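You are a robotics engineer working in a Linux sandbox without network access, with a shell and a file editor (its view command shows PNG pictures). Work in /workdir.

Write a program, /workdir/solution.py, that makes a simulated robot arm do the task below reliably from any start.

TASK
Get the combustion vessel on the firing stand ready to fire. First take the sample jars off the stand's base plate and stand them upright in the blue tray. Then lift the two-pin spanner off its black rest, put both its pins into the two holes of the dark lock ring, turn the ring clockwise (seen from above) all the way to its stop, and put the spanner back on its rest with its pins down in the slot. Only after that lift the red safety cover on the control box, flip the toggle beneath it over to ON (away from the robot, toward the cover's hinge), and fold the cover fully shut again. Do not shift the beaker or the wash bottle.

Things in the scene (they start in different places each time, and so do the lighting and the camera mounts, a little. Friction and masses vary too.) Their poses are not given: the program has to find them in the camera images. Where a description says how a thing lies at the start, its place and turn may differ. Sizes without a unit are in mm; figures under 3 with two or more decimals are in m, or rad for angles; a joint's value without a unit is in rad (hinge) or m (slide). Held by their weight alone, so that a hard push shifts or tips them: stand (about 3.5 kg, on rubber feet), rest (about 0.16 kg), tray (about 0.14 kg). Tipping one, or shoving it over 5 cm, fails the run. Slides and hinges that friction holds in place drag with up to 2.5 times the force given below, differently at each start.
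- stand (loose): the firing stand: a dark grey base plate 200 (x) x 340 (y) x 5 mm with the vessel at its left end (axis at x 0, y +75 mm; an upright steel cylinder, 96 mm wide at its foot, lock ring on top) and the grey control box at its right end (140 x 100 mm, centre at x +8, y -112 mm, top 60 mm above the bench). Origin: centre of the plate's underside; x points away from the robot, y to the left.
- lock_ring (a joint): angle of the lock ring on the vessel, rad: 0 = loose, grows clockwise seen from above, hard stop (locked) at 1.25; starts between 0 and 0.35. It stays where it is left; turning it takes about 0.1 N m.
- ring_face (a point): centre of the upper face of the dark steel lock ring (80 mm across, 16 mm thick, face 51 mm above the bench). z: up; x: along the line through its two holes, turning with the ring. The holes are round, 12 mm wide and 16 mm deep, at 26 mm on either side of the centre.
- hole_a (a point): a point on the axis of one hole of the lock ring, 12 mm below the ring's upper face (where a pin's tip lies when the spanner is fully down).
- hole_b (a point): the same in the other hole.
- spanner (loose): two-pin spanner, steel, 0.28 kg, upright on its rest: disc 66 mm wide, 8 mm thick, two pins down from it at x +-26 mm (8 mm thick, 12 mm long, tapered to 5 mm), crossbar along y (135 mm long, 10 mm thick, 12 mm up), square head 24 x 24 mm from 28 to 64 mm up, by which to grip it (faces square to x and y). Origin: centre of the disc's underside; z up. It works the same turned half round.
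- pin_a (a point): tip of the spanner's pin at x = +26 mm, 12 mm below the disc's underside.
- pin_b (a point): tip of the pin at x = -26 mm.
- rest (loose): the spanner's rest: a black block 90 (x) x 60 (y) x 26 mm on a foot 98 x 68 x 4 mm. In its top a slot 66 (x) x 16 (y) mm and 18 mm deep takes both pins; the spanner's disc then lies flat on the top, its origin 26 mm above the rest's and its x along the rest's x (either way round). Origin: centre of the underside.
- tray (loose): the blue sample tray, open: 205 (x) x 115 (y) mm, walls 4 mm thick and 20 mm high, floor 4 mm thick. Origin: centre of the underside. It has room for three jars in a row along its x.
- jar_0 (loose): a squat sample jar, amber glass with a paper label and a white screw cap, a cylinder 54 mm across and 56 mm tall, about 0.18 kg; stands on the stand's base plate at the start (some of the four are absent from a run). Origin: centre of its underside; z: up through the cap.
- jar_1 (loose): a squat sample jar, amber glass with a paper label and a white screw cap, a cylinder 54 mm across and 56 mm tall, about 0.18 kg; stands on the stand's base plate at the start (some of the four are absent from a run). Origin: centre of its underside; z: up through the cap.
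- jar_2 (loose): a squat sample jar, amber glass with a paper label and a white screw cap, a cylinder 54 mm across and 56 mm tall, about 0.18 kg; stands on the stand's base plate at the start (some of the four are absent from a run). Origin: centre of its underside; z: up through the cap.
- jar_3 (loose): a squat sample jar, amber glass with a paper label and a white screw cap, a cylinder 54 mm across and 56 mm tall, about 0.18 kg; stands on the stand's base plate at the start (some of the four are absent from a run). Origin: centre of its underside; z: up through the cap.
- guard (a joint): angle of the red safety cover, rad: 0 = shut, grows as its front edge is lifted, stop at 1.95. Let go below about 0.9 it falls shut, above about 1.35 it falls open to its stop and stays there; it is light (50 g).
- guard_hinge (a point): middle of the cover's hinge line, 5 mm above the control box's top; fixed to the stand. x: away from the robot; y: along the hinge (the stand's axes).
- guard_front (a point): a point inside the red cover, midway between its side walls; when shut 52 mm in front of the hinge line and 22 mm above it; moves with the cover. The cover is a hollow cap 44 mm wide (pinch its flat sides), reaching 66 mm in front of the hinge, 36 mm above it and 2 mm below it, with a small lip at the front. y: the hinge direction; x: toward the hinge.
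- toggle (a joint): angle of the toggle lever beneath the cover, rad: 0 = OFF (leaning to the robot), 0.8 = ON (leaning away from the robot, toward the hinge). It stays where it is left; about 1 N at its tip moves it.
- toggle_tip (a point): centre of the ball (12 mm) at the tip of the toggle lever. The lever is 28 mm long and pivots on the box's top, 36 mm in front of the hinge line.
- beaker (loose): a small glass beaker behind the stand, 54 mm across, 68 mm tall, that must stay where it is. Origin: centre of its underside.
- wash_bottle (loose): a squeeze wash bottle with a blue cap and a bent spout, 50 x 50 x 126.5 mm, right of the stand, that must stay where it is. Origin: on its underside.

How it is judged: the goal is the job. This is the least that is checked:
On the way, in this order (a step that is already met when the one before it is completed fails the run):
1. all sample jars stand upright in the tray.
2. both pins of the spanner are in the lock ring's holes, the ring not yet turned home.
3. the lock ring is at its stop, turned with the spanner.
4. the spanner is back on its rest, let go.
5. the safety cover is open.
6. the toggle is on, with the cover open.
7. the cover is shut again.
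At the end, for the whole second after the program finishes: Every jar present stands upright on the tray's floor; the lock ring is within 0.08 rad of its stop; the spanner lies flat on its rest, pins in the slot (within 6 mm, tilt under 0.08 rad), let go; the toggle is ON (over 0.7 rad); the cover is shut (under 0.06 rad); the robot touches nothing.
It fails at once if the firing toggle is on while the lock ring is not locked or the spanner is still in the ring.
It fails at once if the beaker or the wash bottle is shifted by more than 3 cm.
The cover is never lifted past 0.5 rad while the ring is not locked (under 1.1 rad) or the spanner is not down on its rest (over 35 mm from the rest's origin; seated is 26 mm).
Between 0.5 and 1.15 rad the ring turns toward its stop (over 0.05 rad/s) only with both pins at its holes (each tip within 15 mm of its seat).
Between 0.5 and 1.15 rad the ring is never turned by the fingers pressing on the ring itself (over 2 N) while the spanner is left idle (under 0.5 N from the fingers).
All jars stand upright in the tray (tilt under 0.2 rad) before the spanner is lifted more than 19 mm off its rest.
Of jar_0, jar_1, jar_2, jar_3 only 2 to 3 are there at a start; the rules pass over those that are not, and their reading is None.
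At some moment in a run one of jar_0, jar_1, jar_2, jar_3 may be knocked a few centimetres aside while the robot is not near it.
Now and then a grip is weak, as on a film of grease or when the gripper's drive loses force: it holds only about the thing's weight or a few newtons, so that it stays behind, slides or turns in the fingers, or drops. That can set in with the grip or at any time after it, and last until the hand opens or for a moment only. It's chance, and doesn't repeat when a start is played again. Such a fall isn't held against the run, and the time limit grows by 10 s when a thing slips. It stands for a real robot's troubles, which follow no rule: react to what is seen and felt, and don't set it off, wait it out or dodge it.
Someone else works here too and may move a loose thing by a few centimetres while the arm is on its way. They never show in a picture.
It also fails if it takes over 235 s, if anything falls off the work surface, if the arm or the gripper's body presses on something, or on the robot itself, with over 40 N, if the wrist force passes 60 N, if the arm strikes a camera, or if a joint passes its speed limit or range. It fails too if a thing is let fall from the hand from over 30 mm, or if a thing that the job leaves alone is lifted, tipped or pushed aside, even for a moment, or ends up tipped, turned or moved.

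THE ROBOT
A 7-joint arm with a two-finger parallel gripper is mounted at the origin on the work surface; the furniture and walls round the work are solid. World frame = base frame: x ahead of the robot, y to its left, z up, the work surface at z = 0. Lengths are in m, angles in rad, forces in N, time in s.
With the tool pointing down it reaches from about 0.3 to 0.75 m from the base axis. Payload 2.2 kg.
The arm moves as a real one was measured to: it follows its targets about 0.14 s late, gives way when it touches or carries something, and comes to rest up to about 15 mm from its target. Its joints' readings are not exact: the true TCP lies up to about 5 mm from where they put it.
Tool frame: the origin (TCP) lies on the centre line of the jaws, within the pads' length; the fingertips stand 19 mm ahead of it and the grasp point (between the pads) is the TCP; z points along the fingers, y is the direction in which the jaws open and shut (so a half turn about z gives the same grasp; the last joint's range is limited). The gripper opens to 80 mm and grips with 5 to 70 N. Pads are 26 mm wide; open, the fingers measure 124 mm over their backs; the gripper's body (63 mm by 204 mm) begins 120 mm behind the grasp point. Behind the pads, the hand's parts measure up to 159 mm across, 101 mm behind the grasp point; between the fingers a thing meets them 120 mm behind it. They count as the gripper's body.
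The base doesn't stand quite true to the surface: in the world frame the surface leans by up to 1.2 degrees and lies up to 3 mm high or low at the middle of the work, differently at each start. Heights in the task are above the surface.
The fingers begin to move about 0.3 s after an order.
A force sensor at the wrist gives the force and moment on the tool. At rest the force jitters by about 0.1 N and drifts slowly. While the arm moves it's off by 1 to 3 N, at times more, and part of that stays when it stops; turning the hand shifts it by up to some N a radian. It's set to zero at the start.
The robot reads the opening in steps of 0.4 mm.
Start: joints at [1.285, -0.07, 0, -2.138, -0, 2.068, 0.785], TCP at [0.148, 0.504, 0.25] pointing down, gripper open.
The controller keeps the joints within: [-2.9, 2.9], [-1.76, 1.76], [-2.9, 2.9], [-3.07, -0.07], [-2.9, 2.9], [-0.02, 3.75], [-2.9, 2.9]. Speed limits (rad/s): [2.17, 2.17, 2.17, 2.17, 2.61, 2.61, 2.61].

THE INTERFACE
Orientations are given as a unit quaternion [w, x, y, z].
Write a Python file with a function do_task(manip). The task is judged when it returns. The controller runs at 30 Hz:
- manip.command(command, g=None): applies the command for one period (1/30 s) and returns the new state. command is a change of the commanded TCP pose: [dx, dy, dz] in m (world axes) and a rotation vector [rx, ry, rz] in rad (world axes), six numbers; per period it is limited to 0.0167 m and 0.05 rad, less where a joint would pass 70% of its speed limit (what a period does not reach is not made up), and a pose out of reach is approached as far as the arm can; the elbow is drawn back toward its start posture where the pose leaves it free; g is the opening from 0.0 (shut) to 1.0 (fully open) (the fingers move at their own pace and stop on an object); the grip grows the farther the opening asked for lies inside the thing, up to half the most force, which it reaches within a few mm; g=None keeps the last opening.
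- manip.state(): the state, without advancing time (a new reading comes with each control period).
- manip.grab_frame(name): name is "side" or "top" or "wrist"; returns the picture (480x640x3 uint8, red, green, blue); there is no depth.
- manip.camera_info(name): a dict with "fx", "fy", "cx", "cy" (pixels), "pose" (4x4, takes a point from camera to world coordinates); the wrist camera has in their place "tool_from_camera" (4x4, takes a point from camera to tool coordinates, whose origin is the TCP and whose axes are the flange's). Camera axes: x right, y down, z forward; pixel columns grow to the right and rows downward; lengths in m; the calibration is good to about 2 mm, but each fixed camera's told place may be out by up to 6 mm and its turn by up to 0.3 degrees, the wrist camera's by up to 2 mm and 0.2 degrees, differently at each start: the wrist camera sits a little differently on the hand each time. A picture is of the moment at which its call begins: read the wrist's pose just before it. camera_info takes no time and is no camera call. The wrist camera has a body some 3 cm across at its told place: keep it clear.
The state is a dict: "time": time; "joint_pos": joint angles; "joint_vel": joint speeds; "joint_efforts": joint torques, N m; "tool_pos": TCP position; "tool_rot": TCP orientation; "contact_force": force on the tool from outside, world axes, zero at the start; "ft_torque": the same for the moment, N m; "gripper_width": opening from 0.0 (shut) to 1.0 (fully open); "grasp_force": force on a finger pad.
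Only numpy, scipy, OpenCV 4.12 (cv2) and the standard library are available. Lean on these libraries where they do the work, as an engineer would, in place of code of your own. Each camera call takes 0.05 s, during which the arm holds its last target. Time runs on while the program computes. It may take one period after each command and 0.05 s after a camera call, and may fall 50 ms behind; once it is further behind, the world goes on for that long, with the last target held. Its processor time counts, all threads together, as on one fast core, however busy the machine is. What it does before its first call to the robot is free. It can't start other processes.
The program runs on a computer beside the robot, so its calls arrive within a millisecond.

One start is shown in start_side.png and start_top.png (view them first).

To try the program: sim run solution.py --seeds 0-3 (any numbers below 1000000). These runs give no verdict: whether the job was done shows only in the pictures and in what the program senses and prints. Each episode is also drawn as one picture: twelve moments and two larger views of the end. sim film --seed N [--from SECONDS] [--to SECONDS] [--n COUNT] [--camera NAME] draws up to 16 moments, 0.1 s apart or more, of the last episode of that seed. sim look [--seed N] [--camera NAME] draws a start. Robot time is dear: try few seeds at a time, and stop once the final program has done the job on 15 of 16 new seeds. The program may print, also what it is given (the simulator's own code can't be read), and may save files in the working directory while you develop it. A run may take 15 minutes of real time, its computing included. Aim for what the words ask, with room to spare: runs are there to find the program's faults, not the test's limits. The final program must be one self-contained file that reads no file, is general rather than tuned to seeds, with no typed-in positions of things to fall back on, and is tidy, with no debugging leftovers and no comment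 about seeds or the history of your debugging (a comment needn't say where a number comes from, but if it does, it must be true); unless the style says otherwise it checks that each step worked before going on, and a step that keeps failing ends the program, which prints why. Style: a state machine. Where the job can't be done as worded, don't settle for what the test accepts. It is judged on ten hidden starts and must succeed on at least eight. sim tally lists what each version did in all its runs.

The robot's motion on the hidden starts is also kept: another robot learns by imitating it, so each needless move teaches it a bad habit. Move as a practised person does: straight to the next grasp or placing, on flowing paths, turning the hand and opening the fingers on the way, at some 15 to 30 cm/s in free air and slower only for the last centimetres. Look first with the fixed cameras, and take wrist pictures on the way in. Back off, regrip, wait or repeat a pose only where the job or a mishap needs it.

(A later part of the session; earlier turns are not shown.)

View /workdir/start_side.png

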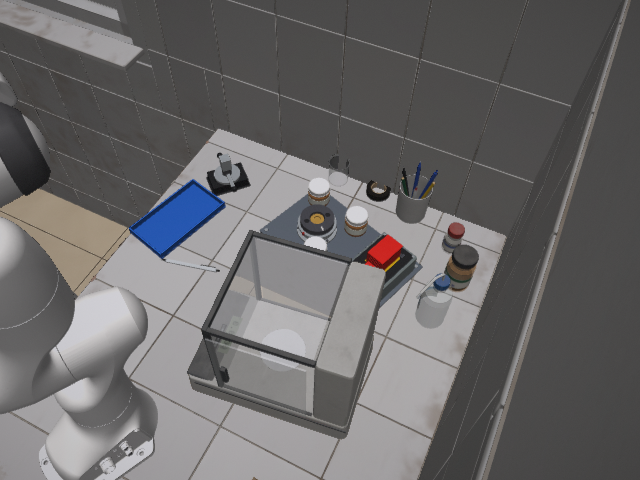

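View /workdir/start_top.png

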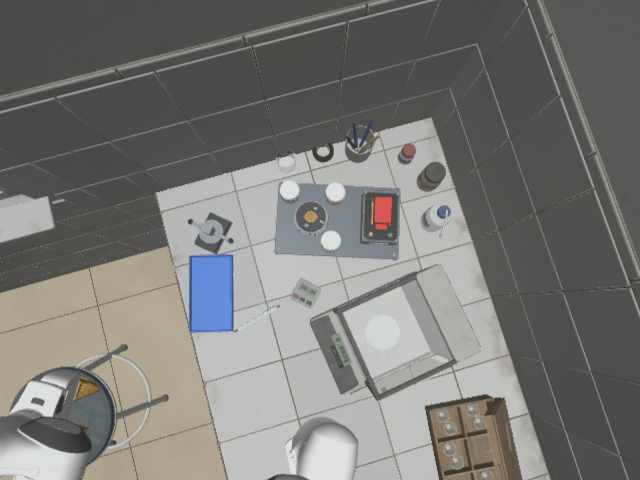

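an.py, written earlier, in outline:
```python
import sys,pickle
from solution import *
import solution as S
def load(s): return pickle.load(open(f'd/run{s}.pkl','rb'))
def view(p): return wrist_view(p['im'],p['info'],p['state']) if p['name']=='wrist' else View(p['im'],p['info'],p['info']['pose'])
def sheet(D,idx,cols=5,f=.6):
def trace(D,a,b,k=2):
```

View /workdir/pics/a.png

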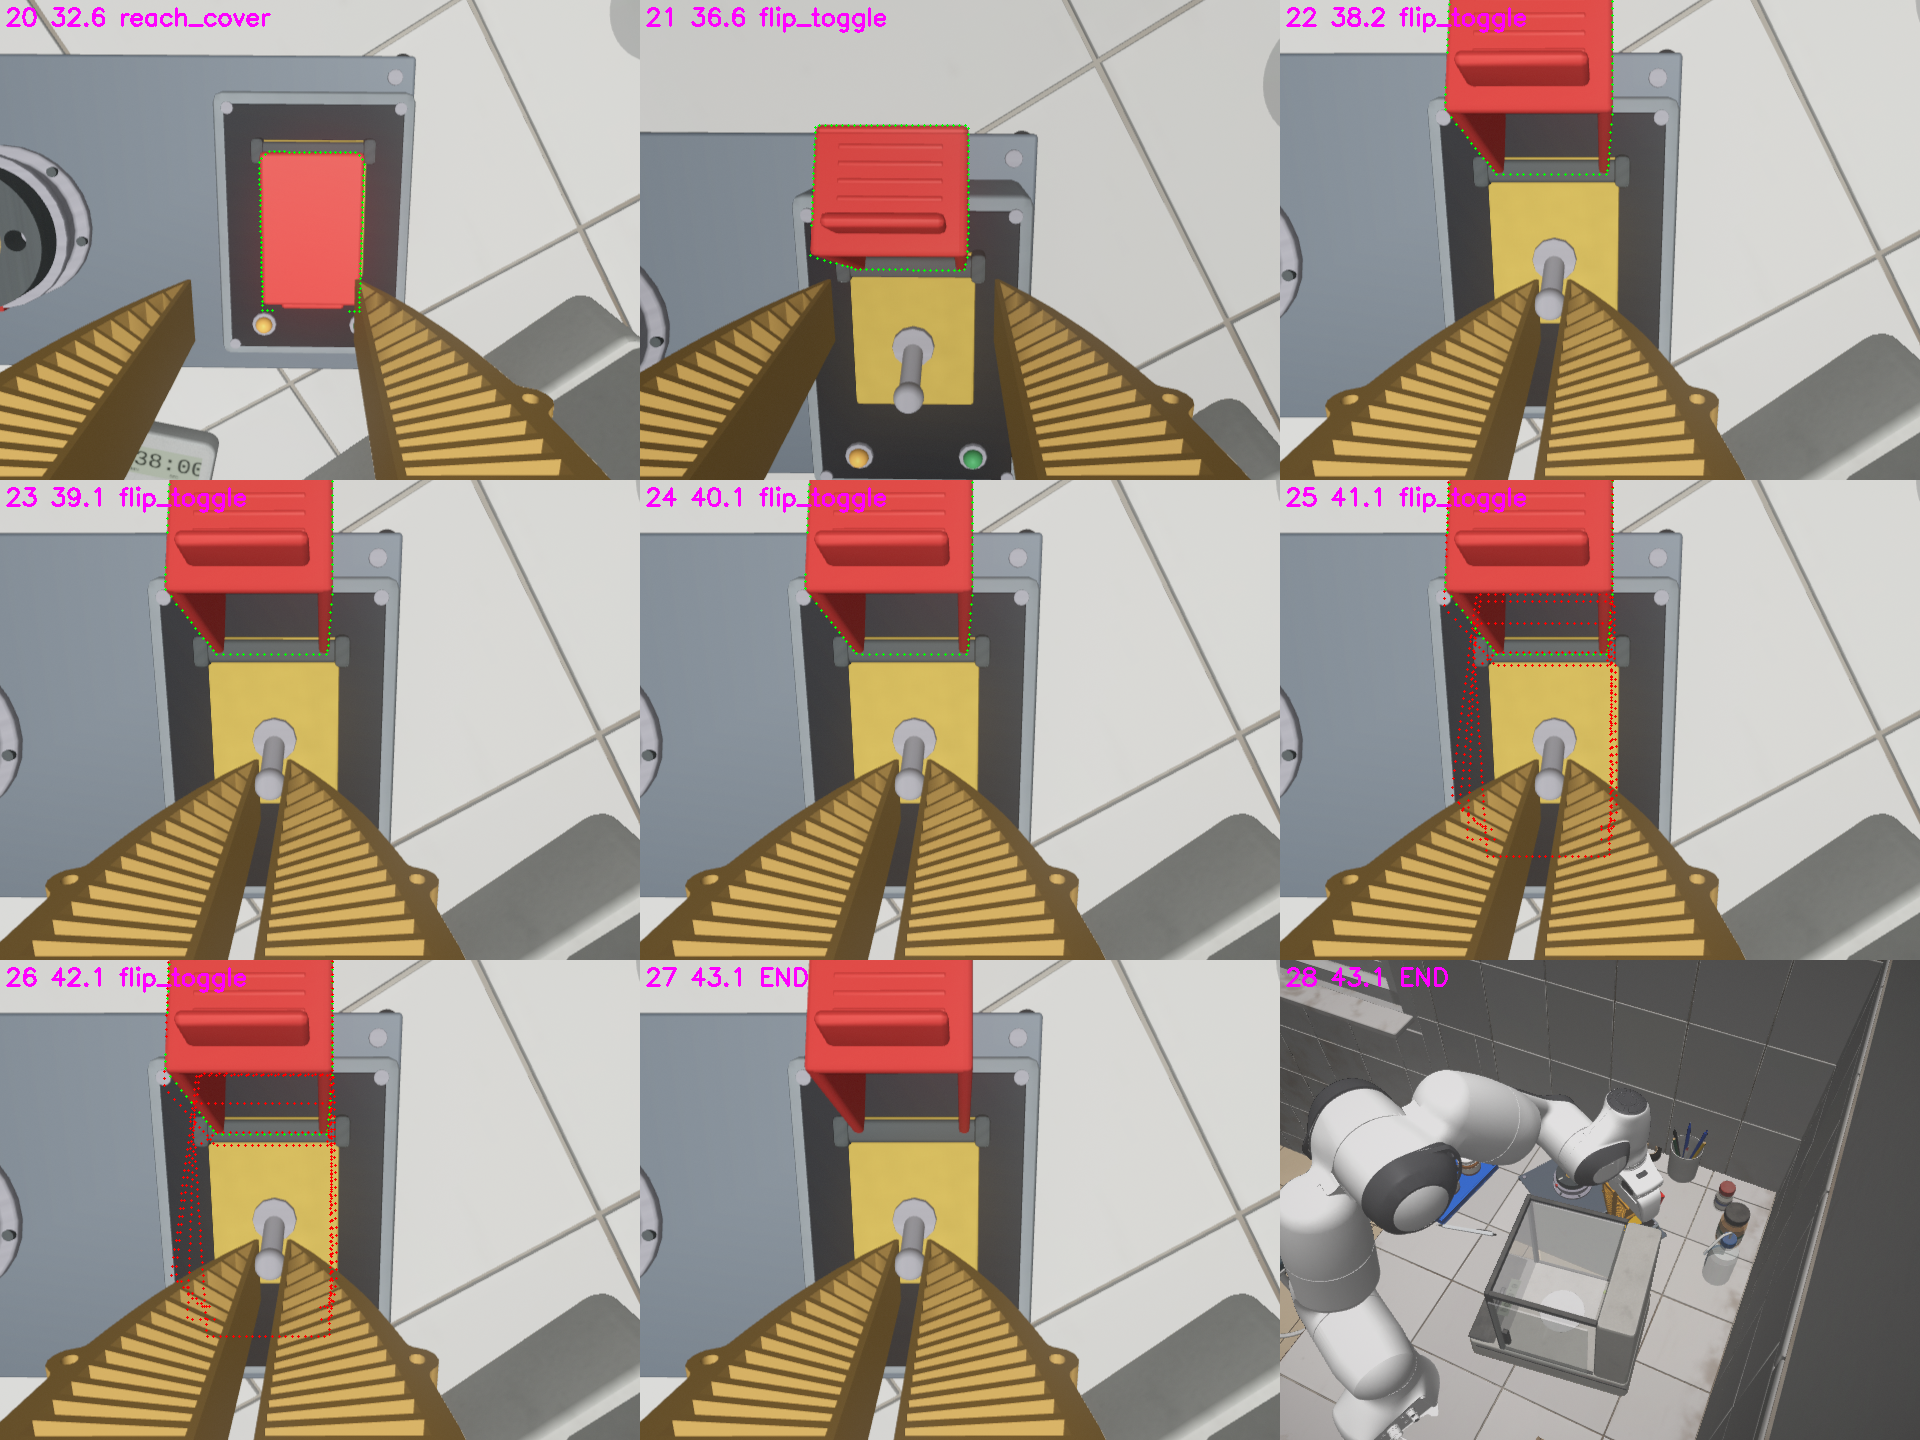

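```bash
cd /workdir; cat > t6.py <<'E'
from an import *
D=load(4);V={i:view(D['pics'][i]) for i in (18,19,20,21,22)};h=pose(.578,-.127,.062,-.28)
for rear in (.002,0,-.002):
  for front in (-.066,-.065):
    M=COVER._replace(solids=[box((front,rear),both(.0217),(-.002,.036))])
    print(rear,front,*['%s %.2f'%((m.pose[:3]*1e3).round(1),m.score) for m in [V[i].refine(M,h+pose(pitch=1.95*(i>20)),pose(.01,.01,.01,.1)) for i in (19,20,21,22)]])
T=Model(lambda c:-yellowness(c),[ball(.006,z=.028)])
for i in (21,22):
    V[i].hidden[:]=0
    m=V[i].refine(Model(whiteness,[ball(.006,z=.028)]),compose(h,pose(-.036,0,-.005,0,-.4)),pose(.005,.005));print(compose(inverse(h),m.pose),m.score)
E
python3 t6.py
```

```text
0.002 -0.066 [ 578.5 -128.6   61.1] 0.87 [ 577.3 -126.9   65.4] 0.89 [ 580.3 -127.5   63.2] 0.76 [ 580.9 -127.8   62.5] 0.77
0.002 -0.065 [ 578.5 -128.5   61.6] 0.92 [ 577.3 -126.9   65.3] 0.89 [ 580.6 -127.7   64.2] 0.76 [ 581.2 -127.8   63.5] 0.78
0 -0.066 [ 580.4 -128.8   62.3] 0.91 [ 579.3 -127.5   65.4] 0.91 [ 580.3 -127.5   63.3] 0.76 [ 580.9 -127.7   62.6] 0.78
0 -0.065 [ 580.4 -129.    61.7] 0.82 [ 579.3 -127.5   65.1] 0.92 [ 580.6 -127.7   64.2] 0.76 [ 581.1 -127.8   63.5] 0.78
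-0.002 -0.066 [ 579.3 -128.7   61.4] 0.75 [ 581.2 -128.    65.5] 0.95 [ 580.3 -127.5   63.3] 0.77 [ 580.8 -127.7   62.5] 0.78
-0.002 -0.065 [ 578.5 -128.5   61.7] 0.75 [ 581.2 -128.    65.6] 0.93 [ 580.6 -127.6   64.2] 0.77 [ 581.1 -127.8   63.4] 0.78
[-0.036   0.0002 -0.005   0.     -0.4    -0.    ] 0.9583333333333334
[-0.0349  0.0005 -0.005   0.     -0.4    -0.    ] 0.88
```

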